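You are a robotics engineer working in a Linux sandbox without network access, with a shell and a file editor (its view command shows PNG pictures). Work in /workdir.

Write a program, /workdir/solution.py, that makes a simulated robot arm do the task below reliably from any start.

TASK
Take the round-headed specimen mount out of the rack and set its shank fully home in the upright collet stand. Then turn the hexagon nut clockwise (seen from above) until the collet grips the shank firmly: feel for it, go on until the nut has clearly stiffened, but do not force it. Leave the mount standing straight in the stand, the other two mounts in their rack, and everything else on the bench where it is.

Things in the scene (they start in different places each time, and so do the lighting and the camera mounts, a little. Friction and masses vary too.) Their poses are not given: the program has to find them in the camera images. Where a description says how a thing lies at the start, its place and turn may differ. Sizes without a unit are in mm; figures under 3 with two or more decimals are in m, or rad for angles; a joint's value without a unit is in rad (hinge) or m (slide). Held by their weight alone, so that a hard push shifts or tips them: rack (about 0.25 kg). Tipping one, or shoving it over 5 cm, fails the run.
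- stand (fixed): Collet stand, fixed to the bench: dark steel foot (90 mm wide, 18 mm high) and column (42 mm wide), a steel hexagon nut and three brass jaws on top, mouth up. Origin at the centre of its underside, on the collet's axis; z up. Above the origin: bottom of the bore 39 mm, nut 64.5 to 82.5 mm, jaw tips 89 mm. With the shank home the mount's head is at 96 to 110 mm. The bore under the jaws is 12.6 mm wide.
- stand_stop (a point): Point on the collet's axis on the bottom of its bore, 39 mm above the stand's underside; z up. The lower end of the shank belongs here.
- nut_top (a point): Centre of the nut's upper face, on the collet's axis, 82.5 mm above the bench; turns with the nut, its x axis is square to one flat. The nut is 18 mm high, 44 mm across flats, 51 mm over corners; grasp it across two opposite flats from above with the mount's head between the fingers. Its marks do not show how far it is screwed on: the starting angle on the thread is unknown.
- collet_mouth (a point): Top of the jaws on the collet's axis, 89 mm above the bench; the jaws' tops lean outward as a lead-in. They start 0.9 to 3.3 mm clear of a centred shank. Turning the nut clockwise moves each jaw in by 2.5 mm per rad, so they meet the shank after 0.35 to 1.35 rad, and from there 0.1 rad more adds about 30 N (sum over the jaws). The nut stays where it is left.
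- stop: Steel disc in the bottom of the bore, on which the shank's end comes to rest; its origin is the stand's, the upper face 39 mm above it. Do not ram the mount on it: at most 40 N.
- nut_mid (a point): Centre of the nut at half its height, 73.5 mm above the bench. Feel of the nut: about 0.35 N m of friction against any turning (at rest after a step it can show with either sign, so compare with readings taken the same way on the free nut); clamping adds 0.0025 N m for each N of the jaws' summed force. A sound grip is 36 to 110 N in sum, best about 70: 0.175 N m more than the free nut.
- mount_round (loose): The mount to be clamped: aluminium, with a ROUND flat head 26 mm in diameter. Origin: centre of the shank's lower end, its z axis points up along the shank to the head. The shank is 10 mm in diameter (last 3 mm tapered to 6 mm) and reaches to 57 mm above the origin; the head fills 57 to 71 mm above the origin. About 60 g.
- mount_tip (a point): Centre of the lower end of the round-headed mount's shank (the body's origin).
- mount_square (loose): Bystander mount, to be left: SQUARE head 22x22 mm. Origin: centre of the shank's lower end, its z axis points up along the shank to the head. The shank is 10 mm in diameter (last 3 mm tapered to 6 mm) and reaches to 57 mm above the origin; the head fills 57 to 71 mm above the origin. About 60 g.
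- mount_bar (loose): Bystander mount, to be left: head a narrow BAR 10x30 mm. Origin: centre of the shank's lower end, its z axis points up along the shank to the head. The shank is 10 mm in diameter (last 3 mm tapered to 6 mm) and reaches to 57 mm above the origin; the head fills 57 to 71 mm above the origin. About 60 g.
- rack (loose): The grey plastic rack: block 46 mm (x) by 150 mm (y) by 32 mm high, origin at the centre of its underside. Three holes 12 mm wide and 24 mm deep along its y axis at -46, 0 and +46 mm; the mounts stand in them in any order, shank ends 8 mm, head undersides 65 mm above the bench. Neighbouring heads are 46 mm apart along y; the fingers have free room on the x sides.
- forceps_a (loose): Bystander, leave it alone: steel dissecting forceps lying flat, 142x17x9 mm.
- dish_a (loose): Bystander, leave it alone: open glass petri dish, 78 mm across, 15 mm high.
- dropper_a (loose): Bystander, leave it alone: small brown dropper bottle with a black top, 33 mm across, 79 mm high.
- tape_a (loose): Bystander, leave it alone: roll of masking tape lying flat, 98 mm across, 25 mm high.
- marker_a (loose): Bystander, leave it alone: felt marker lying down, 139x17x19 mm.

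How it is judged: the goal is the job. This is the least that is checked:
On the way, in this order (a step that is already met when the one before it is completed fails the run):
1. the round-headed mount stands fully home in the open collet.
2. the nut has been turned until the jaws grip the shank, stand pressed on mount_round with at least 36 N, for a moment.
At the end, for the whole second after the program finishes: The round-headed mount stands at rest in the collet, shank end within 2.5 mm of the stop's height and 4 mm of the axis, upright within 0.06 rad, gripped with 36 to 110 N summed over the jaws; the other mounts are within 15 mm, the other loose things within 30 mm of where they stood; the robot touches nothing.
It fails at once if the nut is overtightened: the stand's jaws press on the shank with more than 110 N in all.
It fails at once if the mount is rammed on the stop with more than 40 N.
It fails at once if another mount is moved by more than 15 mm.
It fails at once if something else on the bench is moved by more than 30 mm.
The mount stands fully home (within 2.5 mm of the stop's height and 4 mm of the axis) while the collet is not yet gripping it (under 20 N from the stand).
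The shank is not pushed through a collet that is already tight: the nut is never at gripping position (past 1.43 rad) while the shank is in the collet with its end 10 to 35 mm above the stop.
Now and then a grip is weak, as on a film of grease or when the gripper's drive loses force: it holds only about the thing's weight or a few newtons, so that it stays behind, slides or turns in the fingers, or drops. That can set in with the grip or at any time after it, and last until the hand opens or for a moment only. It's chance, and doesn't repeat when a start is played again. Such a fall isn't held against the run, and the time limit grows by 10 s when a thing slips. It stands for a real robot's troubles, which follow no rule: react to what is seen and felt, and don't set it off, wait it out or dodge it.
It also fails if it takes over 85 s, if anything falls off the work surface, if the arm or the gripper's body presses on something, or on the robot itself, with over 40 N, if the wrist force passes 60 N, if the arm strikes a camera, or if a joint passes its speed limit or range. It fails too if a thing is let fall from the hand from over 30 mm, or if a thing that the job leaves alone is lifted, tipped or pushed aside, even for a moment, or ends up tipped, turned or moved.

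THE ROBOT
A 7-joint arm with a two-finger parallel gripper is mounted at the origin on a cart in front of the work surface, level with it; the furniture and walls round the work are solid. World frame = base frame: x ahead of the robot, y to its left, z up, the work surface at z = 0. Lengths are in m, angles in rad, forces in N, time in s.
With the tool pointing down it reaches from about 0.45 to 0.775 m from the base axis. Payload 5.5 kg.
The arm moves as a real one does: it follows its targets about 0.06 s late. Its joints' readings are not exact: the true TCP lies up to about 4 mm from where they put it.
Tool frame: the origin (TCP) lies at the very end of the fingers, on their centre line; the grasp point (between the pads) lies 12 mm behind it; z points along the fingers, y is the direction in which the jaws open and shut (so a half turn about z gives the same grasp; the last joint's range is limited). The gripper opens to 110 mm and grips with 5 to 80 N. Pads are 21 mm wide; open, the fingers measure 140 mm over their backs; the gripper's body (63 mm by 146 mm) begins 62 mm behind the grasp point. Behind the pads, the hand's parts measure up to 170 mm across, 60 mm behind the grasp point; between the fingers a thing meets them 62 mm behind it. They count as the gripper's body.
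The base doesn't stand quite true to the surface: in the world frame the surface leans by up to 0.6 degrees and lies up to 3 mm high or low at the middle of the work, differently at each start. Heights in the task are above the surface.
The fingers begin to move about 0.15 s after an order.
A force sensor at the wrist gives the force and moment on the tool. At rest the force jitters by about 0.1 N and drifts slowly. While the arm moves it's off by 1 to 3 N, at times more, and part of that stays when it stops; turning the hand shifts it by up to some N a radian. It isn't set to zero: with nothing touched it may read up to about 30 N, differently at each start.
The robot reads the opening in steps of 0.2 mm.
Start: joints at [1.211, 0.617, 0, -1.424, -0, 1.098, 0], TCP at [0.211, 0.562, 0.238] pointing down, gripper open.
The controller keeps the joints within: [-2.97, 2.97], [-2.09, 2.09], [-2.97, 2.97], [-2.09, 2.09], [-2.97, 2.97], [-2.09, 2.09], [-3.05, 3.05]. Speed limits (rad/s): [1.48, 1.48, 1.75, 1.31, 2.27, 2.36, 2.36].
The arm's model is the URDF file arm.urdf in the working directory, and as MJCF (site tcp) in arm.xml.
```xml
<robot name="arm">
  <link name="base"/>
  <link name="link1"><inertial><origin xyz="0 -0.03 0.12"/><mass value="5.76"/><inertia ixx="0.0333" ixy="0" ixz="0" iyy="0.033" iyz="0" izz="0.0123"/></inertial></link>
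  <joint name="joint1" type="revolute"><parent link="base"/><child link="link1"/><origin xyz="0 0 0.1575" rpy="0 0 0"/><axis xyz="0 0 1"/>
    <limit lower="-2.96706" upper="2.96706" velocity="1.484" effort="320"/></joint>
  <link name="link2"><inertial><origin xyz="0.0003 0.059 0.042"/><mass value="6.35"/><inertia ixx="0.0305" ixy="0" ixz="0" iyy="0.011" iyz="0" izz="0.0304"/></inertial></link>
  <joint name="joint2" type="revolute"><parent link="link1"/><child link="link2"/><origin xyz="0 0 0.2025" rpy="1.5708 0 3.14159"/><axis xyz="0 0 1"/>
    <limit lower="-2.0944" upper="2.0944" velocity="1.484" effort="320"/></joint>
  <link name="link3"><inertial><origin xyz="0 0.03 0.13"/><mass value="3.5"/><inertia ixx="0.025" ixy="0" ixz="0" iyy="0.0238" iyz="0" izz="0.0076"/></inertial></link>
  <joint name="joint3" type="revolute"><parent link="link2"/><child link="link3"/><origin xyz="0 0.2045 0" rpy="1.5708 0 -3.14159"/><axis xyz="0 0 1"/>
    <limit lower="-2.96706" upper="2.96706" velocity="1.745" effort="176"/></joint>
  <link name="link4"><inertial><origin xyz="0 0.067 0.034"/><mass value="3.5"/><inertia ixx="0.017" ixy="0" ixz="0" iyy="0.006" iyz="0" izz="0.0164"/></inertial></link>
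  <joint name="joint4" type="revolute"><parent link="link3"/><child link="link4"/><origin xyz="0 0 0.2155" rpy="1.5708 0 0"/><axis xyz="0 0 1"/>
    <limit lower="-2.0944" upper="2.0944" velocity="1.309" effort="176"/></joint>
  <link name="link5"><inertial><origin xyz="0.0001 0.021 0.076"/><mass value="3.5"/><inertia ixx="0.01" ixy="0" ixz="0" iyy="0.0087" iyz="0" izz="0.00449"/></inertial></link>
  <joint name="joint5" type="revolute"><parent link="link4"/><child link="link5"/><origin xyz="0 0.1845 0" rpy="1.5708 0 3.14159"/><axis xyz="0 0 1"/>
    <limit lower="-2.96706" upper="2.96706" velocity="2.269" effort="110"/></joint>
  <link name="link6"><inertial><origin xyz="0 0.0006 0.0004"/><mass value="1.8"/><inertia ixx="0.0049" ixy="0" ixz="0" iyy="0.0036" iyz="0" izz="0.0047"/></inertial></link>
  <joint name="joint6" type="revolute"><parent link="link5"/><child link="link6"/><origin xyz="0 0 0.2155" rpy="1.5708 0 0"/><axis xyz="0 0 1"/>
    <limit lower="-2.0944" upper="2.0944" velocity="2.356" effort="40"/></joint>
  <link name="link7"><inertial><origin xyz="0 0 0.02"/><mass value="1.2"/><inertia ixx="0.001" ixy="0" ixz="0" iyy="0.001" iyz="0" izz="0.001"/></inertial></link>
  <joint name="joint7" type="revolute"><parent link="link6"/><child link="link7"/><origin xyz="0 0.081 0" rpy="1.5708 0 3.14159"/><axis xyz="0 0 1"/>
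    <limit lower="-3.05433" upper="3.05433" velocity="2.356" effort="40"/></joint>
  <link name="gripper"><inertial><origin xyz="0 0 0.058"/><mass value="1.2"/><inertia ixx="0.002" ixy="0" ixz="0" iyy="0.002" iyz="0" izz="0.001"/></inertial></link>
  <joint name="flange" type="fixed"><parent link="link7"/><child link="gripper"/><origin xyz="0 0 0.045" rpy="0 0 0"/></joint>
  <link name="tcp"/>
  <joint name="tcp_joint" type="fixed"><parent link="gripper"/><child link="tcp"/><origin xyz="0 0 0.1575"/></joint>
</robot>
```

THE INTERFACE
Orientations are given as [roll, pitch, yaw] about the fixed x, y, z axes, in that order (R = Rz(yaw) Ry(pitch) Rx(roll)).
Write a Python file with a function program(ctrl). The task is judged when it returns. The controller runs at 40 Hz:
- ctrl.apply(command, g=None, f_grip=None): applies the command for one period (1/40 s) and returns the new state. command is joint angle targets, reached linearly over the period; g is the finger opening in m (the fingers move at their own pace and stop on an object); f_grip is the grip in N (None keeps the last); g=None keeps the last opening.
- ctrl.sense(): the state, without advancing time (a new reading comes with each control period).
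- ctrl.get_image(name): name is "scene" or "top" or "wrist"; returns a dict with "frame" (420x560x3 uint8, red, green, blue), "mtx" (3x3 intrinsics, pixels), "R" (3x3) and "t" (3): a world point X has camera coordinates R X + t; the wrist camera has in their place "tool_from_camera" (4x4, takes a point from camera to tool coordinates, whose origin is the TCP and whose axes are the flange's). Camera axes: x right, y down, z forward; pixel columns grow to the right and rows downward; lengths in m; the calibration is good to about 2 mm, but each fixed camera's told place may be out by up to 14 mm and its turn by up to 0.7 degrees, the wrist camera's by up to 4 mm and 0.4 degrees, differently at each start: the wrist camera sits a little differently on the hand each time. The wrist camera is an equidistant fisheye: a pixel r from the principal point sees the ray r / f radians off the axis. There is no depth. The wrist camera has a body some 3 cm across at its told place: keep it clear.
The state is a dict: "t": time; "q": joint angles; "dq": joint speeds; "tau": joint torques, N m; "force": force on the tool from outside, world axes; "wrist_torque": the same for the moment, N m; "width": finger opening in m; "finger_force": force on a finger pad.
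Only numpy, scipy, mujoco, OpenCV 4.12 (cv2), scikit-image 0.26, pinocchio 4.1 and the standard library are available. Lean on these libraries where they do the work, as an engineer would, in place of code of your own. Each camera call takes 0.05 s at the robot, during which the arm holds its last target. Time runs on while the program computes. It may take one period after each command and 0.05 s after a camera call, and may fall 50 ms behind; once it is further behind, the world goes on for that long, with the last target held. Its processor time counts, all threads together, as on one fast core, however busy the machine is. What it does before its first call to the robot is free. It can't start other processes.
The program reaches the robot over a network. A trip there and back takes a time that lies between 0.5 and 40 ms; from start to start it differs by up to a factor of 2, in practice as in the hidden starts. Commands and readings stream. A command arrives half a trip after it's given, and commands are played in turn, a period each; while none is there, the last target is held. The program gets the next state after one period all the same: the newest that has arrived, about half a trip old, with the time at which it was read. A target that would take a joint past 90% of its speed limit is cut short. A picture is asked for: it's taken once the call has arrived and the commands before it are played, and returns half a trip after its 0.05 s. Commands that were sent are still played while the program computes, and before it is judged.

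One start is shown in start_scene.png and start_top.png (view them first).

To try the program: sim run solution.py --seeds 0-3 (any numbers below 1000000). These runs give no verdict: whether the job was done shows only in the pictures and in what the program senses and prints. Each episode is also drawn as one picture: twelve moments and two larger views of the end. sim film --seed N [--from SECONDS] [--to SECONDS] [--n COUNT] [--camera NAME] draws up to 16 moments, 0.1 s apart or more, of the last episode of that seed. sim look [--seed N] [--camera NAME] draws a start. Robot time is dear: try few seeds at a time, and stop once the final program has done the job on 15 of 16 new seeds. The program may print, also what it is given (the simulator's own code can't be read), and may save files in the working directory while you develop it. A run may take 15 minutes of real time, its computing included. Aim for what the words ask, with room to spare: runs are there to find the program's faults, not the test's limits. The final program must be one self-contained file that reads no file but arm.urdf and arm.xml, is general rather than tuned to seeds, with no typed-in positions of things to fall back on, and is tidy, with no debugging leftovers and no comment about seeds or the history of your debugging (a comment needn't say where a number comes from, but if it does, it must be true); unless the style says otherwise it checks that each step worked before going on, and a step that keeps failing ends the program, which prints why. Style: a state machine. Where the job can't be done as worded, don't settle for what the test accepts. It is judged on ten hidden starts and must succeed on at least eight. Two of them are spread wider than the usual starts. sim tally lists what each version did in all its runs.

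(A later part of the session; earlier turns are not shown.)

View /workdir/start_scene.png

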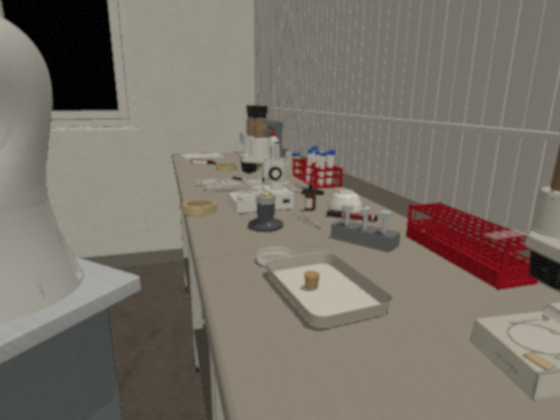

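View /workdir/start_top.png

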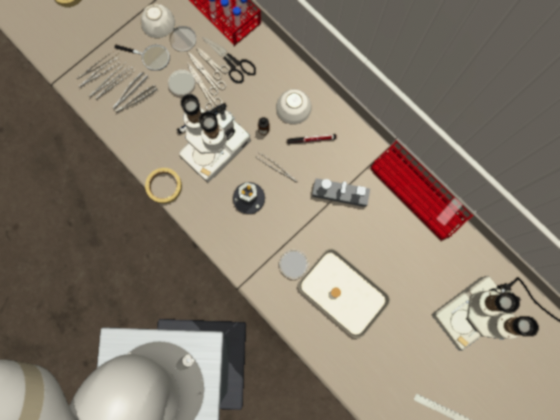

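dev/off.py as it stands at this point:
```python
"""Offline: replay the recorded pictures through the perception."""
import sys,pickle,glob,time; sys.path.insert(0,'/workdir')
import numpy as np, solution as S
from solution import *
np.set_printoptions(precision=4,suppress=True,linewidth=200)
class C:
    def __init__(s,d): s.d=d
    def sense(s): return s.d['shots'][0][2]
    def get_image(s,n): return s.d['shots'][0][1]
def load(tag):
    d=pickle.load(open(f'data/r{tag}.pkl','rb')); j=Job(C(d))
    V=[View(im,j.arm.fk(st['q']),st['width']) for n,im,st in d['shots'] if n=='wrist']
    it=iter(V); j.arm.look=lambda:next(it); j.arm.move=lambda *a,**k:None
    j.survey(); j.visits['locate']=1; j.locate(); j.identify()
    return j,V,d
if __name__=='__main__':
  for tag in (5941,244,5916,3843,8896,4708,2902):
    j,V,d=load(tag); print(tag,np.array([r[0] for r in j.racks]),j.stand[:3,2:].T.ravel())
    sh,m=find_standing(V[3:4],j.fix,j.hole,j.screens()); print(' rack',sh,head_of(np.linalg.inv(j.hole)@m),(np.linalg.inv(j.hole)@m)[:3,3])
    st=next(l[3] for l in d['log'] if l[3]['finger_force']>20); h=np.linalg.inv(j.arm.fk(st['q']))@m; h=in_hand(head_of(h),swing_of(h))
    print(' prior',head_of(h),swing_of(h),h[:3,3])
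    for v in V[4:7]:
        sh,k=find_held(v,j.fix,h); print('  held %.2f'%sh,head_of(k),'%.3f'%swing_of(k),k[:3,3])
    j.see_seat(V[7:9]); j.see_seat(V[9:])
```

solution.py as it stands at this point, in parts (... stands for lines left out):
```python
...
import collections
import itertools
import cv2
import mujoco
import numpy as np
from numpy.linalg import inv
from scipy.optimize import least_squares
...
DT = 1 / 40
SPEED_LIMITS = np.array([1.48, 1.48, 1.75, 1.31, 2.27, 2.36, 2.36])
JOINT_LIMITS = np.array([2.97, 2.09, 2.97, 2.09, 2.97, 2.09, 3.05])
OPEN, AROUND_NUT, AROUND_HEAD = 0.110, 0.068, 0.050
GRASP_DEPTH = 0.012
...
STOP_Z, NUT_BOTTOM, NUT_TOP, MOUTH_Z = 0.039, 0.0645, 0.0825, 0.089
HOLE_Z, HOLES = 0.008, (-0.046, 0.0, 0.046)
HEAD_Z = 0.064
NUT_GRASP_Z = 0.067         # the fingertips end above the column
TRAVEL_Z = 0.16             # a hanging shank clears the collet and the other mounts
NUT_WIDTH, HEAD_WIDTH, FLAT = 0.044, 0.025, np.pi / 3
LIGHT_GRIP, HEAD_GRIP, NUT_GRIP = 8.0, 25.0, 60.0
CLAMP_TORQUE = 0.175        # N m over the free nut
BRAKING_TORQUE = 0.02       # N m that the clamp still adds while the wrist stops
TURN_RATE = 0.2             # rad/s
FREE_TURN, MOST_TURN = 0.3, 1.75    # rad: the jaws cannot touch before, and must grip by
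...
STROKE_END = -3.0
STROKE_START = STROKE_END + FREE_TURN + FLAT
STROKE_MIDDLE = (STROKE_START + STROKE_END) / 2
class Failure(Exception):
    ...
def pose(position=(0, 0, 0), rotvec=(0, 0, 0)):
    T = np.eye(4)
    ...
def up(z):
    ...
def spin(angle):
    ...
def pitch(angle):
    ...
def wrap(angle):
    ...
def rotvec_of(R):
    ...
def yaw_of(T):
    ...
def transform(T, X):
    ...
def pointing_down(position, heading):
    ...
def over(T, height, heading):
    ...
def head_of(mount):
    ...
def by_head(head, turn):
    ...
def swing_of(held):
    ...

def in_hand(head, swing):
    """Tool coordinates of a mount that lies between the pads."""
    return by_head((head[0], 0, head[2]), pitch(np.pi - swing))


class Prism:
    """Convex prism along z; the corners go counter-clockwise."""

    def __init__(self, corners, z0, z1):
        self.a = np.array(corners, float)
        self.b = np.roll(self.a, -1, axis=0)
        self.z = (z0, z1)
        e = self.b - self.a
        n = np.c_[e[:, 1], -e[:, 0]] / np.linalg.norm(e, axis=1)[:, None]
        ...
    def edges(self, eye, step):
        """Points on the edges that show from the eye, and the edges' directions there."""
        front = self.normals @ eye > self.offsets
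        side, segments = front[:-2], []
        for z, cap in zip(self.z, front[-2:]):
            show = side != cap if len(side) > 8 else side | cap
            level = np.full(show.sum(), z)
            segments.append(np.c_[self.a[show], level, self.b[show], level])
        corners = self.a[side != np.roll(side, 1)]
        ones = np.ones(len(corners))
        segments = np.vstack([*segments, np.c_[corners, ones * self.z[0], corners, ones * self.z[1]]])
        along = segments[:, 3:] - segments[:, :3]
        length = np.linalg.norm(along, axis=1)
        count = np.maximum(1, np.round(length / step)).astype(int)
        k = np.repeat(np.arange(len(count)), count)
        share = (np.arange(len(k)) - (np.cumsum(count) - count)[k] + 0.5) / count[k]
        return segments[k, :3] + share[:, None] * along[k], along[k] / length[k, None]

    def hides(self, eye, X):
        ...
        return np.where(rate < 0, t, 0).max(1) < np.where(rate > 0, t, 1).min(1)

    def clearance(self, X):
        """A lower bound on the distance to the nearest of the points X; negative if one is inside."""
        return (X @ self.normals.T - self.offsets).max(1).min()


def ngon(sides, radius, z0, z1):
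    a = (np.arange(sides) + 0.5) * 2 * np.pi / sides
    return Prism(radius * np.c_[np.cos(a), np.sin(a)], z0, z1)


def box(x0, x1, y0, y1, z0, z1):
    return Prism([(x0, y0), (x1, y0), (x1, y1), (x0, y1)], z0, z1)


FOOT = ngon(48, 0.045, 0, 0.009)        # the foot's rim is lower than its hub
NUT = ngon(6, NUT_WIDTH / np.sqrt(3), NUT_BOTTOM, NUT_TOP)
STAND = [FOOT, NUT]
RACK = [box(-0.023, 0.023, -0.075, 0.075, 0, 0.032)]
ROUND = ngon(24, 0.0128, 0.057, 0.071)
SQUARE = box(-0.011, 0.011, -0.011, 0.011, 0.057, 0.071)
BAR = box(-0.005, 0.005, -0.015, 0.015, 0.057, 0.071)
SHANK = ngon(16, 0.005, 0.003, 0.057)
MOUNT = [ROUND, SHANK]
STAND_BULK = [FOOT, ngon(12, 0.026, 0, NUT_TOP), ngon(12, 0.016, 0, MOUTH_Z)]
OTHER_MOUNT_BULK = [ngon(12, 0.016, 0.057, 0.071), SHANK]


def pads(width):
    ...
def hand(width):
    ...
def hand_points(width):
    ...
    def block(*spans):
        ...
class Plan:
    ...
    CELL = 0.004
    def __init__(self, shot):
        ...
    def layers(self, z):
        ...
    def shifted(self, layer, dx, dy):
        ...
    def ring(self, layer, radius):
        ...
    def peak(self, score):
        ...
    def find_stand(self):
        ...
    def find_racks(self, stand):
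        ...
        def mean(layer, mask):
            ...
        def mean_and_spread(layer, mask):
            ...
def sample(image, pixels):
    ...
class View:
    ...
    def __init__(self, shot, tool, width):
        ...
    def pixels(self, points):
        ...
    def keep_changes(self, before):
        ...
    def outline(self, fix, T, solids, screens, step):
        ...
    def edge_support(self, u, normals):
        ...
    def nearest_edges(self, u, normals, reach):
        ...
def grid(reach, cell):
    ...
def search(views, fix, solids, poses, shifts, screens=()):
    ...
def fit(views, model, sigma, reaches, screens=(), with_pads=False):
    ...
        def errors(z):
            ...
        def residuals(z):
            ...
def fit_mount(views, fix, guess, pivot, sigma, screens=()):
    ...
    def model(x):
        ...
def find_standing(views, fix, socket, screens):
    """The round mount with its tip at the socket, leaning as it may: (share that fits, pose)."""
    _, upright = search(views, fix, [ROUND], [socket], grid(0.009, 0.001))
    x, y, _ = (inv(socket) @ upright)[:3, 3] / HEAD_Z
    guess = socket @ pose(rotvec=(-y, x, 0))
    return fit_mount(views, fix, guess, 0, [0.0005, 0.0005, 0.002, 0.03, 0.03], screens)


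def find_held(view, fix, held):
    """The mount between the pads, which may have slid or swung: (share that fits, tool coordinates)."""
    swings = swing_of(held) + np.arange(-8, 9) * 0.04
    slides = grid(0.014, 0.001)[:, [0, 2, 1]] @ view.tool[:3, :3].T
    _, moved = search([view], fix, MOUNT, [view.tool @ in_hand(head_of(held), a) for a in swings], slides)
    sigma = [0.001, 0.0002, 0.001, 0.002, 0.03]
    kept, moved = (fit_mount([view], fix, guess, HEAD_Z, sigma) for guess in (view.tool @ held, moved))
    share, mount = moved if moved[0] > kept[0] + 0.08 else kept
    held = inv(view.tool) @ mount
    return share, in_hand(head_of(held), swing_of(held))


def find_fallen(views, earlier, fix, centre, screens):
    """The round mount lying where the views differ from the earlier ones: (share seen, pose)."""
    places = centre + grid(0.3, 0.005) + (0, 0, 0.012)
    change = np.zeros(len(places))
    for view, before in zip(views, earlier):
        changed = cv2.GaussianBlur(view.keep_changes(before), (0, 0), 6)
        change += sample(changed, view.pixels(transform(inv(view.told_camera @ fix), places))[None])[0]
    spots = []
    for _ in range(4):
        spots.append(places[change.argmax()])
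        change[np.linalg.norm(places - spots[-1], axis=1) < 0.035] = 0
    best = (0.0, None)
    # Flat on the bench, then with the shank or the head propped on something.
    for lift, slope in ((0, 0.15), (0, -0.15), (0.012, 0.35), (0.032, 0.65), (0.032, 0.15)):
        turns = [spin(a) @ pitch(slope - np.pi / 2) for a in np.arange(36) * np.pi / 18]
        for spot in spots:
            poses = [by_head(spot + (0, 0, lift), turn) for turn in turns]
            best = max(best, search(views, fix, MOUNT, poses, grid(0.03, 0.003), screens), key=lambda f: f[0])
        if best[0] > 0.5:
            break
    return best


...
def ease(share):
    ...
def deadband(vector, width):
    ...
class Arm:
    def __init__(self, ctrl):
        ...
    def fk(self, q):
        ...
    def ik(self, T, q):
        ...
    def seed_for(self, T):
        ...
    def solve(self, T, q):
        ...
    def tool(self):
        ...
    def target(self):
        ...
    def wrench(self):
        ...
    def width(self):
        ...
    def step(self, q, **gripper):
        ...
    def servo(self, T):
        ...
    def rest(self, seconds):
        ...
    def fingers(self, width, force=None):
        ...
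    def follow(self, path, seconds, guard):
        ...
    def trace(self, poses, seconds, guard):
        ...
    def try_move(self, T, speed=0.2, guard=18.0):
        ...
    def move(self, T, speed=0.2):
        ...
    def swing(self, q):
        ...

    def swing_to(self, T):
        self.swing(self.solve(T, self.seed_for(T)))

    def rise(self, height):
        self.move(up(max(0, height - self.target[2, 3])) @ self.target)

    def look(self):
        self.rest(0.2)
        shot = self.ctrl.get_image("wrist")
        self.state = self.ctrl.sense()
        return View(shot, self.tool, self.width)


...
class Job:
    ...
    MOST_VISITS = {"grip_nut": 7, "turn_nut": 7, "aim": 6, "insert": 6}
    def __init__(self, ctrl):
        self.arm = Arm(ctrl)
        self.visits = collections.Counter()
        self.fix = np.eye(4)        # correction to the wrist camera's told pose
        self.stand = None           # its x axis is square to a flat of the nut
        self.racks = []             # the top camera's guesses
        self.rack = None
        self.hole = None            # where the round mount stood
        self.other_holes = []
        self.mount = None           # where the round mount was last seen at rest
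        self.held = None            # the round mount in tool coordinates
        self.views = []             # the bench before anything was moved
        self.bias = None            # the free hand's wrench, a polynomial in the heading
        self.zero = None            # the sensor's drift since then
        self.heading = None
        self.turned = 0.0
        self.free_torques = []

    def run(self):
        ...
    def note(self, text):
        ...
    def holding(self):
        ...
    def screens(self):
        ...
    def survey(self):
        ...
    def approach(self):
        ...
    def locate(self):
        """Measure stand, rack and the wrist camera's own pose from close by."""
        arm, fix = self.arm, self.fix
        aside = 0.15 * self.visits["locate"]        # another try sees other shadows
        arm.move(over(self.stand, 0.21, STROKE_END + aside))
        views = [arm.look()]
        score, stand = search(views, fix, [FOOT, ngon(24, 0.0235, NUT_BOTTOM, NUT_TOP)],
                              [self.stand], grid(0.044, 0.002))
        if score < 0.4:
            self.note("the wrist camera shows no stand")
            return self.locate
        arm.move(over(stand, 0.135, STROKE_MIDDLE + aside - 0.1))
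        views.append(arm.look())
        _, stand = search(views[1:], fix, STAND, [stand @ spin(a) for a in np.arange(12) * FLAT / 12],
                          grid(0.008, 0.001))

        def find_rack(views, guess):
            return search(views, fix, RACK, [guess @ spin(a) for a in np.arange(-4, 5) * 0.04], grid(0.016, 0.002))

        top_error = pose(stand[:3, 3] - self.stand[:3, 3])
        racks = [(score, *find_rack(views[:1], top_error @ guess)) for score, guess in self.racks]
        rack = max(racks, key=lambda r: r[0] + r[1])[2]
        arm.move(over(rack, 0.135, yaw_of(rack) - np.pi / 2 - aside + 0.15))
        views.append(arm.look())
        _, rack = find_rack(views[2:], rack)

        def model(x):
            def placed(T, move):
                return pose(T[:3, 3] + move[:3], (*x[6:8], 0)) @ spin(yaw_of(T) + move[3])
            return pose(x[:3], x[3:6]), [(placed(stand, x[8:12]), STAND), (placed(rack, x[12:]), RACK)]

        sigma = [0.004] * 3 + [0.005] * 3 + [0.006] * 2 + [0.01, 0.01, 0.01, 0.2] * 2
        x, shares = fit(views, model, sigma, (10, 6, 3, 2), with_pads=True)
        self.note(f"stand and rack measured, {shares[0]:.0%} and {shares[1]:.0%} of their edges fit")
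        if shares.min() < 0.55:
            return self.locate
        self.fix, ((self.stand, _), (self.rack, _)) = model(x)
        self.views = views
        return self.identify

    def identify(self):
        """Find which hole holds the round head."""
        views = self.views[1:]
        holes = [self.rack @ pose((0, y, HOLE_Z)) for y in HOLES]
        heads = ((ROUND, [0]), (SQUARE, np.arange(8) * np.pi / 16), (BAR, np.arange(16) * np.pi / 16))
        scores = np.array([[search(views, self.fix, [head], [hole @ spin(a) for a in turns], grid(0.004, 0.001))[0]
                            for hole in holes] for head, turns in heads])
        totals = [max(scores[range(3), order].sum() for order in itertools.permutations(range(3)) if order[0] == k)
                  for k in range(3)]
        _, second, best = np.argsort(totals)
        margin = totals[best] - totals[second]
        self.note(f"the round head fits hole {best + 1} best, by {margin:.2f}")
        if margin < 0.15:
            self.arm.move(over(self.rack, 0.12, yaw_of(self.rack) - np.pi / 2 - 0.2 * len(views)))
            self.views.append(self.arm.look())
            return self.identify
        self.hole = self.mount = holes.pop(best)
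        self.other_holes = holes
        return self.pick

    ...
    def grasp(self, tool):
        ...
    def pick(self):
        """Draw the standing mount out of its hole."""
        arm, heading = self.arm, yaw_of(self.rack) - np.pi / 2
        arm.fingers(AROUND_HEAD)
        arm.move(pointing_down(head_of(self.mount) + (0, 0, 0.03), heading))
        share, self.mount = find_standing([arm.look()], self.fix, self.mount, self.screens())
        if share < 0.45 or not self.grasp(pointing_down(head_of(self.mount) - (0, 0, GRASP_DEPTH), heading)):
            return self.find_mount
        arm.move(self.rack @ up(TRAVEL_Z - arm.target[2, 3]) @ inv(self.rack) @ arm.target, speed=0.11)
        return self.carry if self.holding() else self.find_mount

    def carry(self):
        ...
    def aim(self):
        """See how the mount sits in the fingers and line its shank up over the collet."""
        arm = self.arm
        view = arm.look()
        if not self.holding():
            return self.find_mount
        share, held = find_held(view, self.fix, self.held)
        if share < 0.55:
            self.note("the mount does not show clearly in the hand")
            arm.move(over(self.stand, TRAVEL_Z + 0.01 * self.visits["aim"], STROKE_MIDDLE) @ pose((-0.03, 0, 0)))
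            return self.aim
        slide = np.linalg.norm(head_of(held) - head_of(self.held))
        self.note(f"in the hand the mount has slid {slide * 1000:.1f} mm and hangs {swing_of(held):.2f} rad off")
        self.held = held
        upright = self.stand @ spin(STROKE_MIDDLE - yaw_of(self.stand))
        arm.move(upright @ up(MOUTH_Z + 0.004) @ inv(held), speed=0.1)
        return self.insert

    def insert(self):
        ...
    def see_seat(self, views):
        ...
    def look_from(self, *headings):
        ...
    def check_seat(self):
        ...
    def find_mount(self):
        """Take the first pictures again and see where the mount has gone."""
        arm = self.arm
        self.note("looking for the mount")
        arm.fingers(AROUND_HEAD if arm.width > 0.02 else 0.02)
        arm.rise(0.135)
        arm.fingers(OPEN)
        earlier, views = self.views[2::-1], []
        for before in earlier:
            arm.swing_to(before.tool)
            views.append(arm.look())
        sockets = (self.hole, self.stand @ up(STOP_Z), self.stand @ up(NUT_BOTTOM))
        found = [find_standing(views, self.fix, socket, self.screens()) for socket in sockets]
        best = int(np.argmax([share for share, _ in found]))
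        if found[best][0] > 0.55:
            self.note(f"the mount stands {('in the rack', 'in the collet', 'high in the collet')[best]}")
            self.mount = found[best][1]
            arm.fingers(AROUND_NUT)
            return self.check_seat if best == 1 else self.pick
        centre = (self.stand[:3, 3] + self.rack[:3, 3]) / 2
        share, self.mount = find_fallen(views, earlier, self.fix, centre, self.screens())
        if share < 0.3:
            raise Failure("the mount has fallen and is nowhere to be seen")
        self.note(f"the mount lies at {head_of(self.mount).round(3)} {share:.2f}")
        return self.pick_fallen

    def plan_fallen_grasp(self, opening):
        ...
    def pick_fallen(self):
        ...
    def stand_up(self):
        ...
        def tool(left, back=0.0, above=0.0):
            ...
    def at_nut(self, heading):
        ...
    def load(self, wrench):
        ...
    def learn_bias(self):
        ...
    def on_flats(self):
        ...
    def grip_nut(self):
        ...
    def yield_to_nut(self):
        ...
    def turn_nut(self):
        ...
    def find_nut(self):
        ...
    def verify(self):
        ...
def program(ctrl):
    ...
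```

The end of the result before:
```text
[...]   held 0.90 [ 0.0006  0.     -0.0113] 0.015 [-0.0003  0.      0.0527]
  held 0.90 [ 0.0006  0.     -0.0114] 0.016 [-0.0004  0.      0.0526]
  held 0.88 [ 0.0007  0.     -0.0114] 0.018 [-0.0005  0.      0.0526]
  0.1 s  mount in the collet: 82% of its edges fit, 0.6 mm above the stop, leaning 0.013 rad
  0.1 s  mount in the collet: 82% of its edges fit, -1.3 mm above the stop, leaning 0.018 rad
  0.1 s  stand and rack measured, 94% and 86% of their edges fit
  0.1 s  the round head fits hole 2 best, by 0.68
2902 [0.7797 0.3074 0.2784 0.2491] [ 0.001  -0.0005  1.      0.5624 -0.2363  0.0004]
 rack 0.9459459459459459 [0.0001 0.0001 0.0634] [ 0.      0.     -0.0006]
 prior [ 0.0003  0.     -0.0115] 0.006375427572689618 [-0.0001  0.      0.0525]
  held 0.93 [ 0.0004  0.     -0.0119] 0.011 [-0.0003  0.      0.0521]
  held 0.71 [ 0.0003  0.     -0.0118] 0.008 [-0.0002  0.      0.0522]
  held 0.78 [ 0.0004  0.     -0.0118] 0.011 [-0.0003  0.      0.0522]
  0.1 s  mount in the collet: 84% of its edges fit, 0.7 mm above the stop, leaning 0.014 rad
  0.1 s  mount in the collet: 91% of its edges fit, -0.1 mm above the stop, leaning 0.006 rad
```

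```bash
cd /workdir; cat > dev/ed.py <<'E'
class Ed:
    def __init__(s): s.t=open('/workdir/solution.py').read()
    def __call__(s,a,b):
        assert s.t.count(a)==1,(s.t.count(a),a); s.t=s.t.replace(a,b)
    def between(s,a,b,new):
        i=s.t.index(a); j=s.t.index(b,i); s.t=s.t[:i]+new+s.t[j:]
    def save(s): open('/workdir/solution.py','w').write(s.t)
E
python - <<'E'
import sys; sys.path.insert(0,'dev')
from ed import Ed
r=Ed()
r('''    """Convex prism along z; the corners go counter-clockwise."""

    def __init__(self, corners, z0, z1):''','''    """Convex prism along z; the corners go counter-clockwise. A blunt one shows only its outline."""

    def __init__(self, corners, z0, z1, blunt=False):
        self.blunt = blunt''')
r('if len(side) > 8 else','if self.blunt else')
r('def ngon(sides, radius, z0, z1):','def ngon(sides, radius, z0, z1, blunt=False):')
r('np.sin(a)], z0, z1)','np.sin(a)], z0, z1, blunt)')
r('FOOT = ngon(48, 0.045, 0, 0.009)        #','FOOT = ngon(48, 0.045, 0, 0.009, blunt=True)    #')
r('SHANK = ngon(16, 0.005, 0.003, 0.057)','SHANK = ngon(16, 0.005, 0.003, 0.057, blunt=True)')
r('ngon(24, 0.0235, NUT_BOTTOM, NUT_TOP)','ngon(24, 0.0235, NUT_BOTTOM, NUT_TOP, blunt=True)')
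r.between('def find_held','def find_fallen','''def fit_held(views, fix, guess):
    """Refine the mount's place between the pads, from views in tool coordinates."""
    share, held = fit_mount(views, fix, guess, HEAD_Z, [0.001, 0.0002, 0.001, 0.002, 0.03])
    return share, in_hand(head_of(held), swing_of(held))


def find_held(views, fix, held):
    """As fit_held, for a mount that may have slid or swung a good way."""
    swings = [in_hand(head_of(held), swing_of(held) + a) for a in np.arange(-10, 11) * 0.04]
    _, guess = search(views, fix, MOUNT, swings, grid(0.016, 0.001)[:, [0, 2, 1]])
    return max(fit_held(views, fix, held), fit_held(views, fix, guess), key=lambda f: f[0])


''')
r('''    def look(self):
        self.rest(0.2)''','''    def look(self, in_tool=False):
        self.rest(0.2)''')
r('View(shot, self.tool, self.width)','View(shot, np.eye(4) if in_tool else self.tool, self.width)')
r('''        self.held = None  ''','''        self.sightings = []         # the views that showed it there
        self.held = None  ''')
r('''        self.other_holes = holes
''','''        self.other_holes, self.sightings = holes, views
''')
r('''        share, self.mount = find_standing([arm.look()], self.fix, self.mount, self.screens())
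''','''        views = [*self.sightings, arm.look()]
        share, self.mount = find_standing(views, self.fix, self.mount, self.screens())
''')
r('''            self.mount = found[best][1]
''','''            self.mount, self.sightings = found[best][1], views
''')
r.between('''        view = arm.look()
        if not self.holding():''','''        slide =''','''        views = [arm.look(in_tool=True)]
        share, held = fit_held(views, self.fix, self.held)
        if share < 0.75 and self.holding():
            # Against another background it shows whether the mount moved or the picture was poor.
            arm.move(over(self.stand, TRAVEL_Z, STROKE_MIDDLE) @ pose((0.02, 0.025, -0.003 * self.visits["aim"])))
            views.append(arm.look(in_tool=True))
            share, held = find_held(views, self.fix, self.held)
        if not self.holding():
            return self.find_mount
        if share < 0.5:
            self.note("the mount does not show clearly in the hand")
            return self.aim
''')
r.save()
E
python - <<'E'
s=open('/workdir/dev/off.py').read()
s=s.replace("find_standing(V[3:4]","find_standing(V[1:4]").replace("""    for v in V[4:7]:
        sh,k=find_held(v,j.fix,h); print('  held %.2f'%sh,head_of(k),'%.3f'%swing_of(k),k[:3,3])
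""","""    H=[View(im,np.eye(4),st['width']) for n,im,st in d['shots'] if n=='wrist'][4:7]
    for f,v in [(fit_held,[v]) for v in H]+[(find_held,H[1:])]+[(find_held,H[2:])]:
        sh,k=f(v,j.fix,h); print('  held %.2f'%sh,head_of(k),'%.3f'%swing_of(k),k[:3,3])
""")
open('/workdir/dev/off.py','w').write(s)
E
OMP_NUM_THREADS=1 OPENBLAS_NUM_THREADS=1 python dev/off.py
```

```text
  0.1 s  stand and rack measured, 91% and 85% of their edges fit
  0.1 s  the round head fits hole 1 best, by 0.78
5941 [0.8733 0.3471 0.3245 0.3224] [-0.0051 -0.0013  1.      0.4348 -0.2982  0.0027]
 rack 0.8707482993197279 [0.0001 0.     0.0641] [-0.      0.      0.0001]
 prior [-0.     0.    -0.012] 0.0129842172685667 [-0.0009  0.      0.052 ]
  held 0.89 [ 0.0001  0.     -0.0121] 0.012 [-0.0006  0.      0.0519]
  held 0.58 [-0.0001  0.     -0.012 ] 0.028 [-0.0019  0.      0.052 ]
  held 0.89 [ 0.0002  0.     -0.0122] 0.011 [-0.0005  0.      0.0518]
  held 0.79 [ 0.0002  0.     -0.0122] 0.010 [-0.0004  0.      0.0518]
  held 0.89 [ 0.0002  0.     -0.0122] 0.011 [-0.0005  0.      0.0518]
  0.1 s  mount in the collet: 90% of its edges fit, 0.8 mm above the stop, leaning 0.008 rad
  0.1 s  mount in the collet: 89% of its edges fit, -0.4 mm above the stop, leaning 0.005 rad
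  0.1 s  stand and rack measured, 95% and 88% of their edges fit
  0.1 s  the round head fits hole 3 best, by 0.66
244 [0.7052 0.4565 0.4011 0.3822] [-0.0043  0.0047  1.      0.4375 -0.1958  0.0001]
 rack 0.832258064516129 [-0.      0.0007  0.0648] [-0.0001  0.0001  0.0008]
 prior [-0.0005  0.     -0.0127] 0.07747780679250271 [-0.0054  0.      0.0511]
  held 0.88 [-0.0002  0.     -0.0127] 0.067 [-0.0045  0.      0.0512]
  held 0.90 [-0.0002  0.     -0.0127] 0.064 [-0.0042  0.      0.0512]
  held 0.80 [-0.0003  0.     -0.0128] 0.068 [-0.0047  0.      0.0511]
  held 0.89 [ 0.0053  0.     -0.0025] 0.095 [-0.0008  0.      0.0612]
  held 0.85 [ 0.0055  0.     -0.0021] 0.097 [-0.0008  0.      0.0616]
  0.1 s  mount in the collet: 84% of its edges fit, 0.2 mm above the stop, leaning 0.120 rad
  0.1 s  mount in the collet: 84% of its edges fit, -0.8 mm above the stop, leaning 0.008 rad
  0.1 s  stand and rack measured, 89% and 81% of their edges fit
  0.1 s  the round head fits hole 1 best, by 0.72
5916 [0.4737 0.333  0.2888 0.2799] [ 0.0031  0.0028  1.      0.4255 -0.158  -0.0009]
 rack 0.8175675675675675 [ 0.0002 -0.0005  0.0632] [ 0.0003 -0.     -0.0008]
 prior [ 0.0005  0.     -0.0112] 0.007086814395183117 [-0.      0.      0.0528]
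  held 0.80 [ 0.0006  0.     -0.0113] 0.019 [-0.0006  0.      0.0527]
  held 0.75 [ 0.0007  0.     -0.0113] 0.014 [-0.0002  0.      0.0527]
  held 0.85 [ 0.0007  0.     -0.0112] 0.019 [-0.0006  0.      0.0528]
  held 0.82 [ 0.0008  0.     -0.011 ] 0.019 [-0.0005  0.      0.0529]
  held 0.85 [ 0.0007  0.     -0.0112] 0.019 [-0.0006  0.      0.0528]
  0.1 s  mount in the collet: 80% of its edges fit, 0.8 mm above the stop, leaning 0.011 rad
  0.1 s  mount in the collet: 91% of its edges fit, 0.2 mm above the stop, leaning 0.006 rad
  0.1 s  stand and rack measured, 96% and 86% of their edges fit
  0.1 s  the round head fits hole 3 best, by 0.58
3843 [0.7775 0.35   0.3136 0.3008] [ 0.0012 -0.0012  1.      0.4692 -0.1878  0.002 ]
 rack 0.8928571428571429 [ 0.0001 -0.      0.0641] [0.     0.0001 0.0001]
 prior [-0.0003  0.     -0.0122] 0.01772350915432609 [-0.0014  0.      0.0518]
  held 0.90 [ 0.      0.     -0.0123] 0.021 [-0.0013  0.      0.0517]
  held 0.88 [ 0.      0.     -0.0122] 0.022 [-0.0013  0.      0.0518]
  held 0.63 [-0.0001  0.     -0.0124] 0.022 [-0.0015  0.      0.0516]
  held 0.75 [ 0.      0.     -0.0122] 0.022 [-0.0014  0.      0.0517]
  held 0.63 [-0.0001  0.     -0.0124] 0.022 [-0.0015  0.      0.0516]
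  0.1 s  mount in the collet: 83% of its edges fit, 0.5 mm above the stop, leaning 0.011 rad
  0.1 s  mount in the collet: 89% of its edges fit, -0.8 mm above the stop, leaning 0.010 rad
  0.1 s  stand and rack measured, 94% and 86% of their edges fit
  0.1 s  the round head fits hole 1 best, by 0.59
8896 [0.802  0.3621 0.3607 0.2884] [-0.0082  0.006   0.9999  0.5165 -0.1695 -0.002 ]
 rack 0.8367346938775511 [0.0002 0.     0.0638] [ 0.0001  0.     -0.0002]
 prior [-0.0005  0.     -0.0129] 0.07692836919917902 [-0.0054  0.      0.0509]
  held 0.92 [-0.0003  0.     -0.013 ] 0.081 [-0.0055  0.      0.0508]
  held 0.75 [-0.0004  0.     -0.0131] 0.076 [-0.0053  0.      0.0508]
  held 0.85 [-0.0003  0.     -0.0131] 0.082 [-0.0055  0.      0.0507]
  held 0.83 [ 0.0012  0.     -0.0102] 0.087 [-0.0044  0.      0.0536]
  held 0.85 [-0.0003  0.     -0.0131] 0.082 [-0.0055  0.      0.0507]
  0.1 s  mount in the collet: 92% of its edges fit, -0.4 mm above the stop, leaning 0.081 rad
  0.1 s  mount in the collet: 89% of its edges fit, -0.5 mm above the stop, leaning 0.004 rad
  0.1 s  stand and rack measured, 90% and 89% of their edges fit
  0.1 s  the round head fits hole 3 best, by 0.46
4708 [0.9201 0.3167 0.2647 0.2564] [-0.0102  0.0093  0.9999  0.4279 -0.1965  0.0005]
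 rack 0.8211920529801324 [-0.0001  0.0007  0.0651] [0.0001 0.     0.0011]
 prior [-0.0009  0.     -0.0131] 0.01755240173223672 [-0.002   0.      0.0509]
  held 0.93 [-0.0007  0.     -0.0134] 0.005 [-0.001   0.      0.0506]
  held 0.93 [-0.0007  0.     -0.0135] 0.006 [-0.0011  0.      0.0505]
  held 0.91 [-0.0007  0.     -0.0135] 0.007 [-0.0011  0.      0.0505]
  held 0.94 [-0.0007  0.     -0.0136] 0.006 [-0.0011  0.      0.0504]
  held 0.91 [-0.0007  0.     -0.0135] 0.007 [-0.0011  0.      0.0505]
  0.1 s  mount in the collet: 87% of its edges fit, 0.7 mm above the stop, leaning 0.011 rad
  0.1 s  mount in the collet: 89% of its edges fit, -0.8 mm above the stop, leaning 0.012 rad
  0.1 s  stand and rack measured, 94% and 86% of their edges fit
  0.1 s  the round head fits hole 2 best, by 0.66
2902 [0.7797 0.3074 0.2784 0.2491] [ 0.001  -0.0005  1.      0.5624 -0.2363  0.0004]
 rack 0.9097744360902256 [ 0.0001 -0.0003  0.0639] [ 0.     -0.     -0.0001]
 prior [-0.     0.    -0.012] 0.0014326315143532557 [-0.0001  0.      0.052 ]
  held 0.91 [ 0.0001  0.     -0.0122] 0.006 [-0.0004  0.      0.0518]
  held 0.73 [ 0.      0.     -0.0121] 0.005 [-0.0003  0.      0.0519]
  held 0.76 [ 0.      0.     -0.0121] 0.007 [-0.0004  0.      0.0519]
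  held 0.76 [-0.0008  0.     -0.0136] 0.003 [-0.0009  0.      0.0504]
  held 0.80 [-0.0008  0.     -0.0137] 0.003 [-0.001   0.      0.0503]
  0.1 s  mount in the collet: 82% of its edges fit, 0.8 mm above the stop, leaning 0.013 rad
  0.1 s  mount in the collet: 86% of its edges fit, 0.3 mm above the stop, leaning 0.001 rad
```

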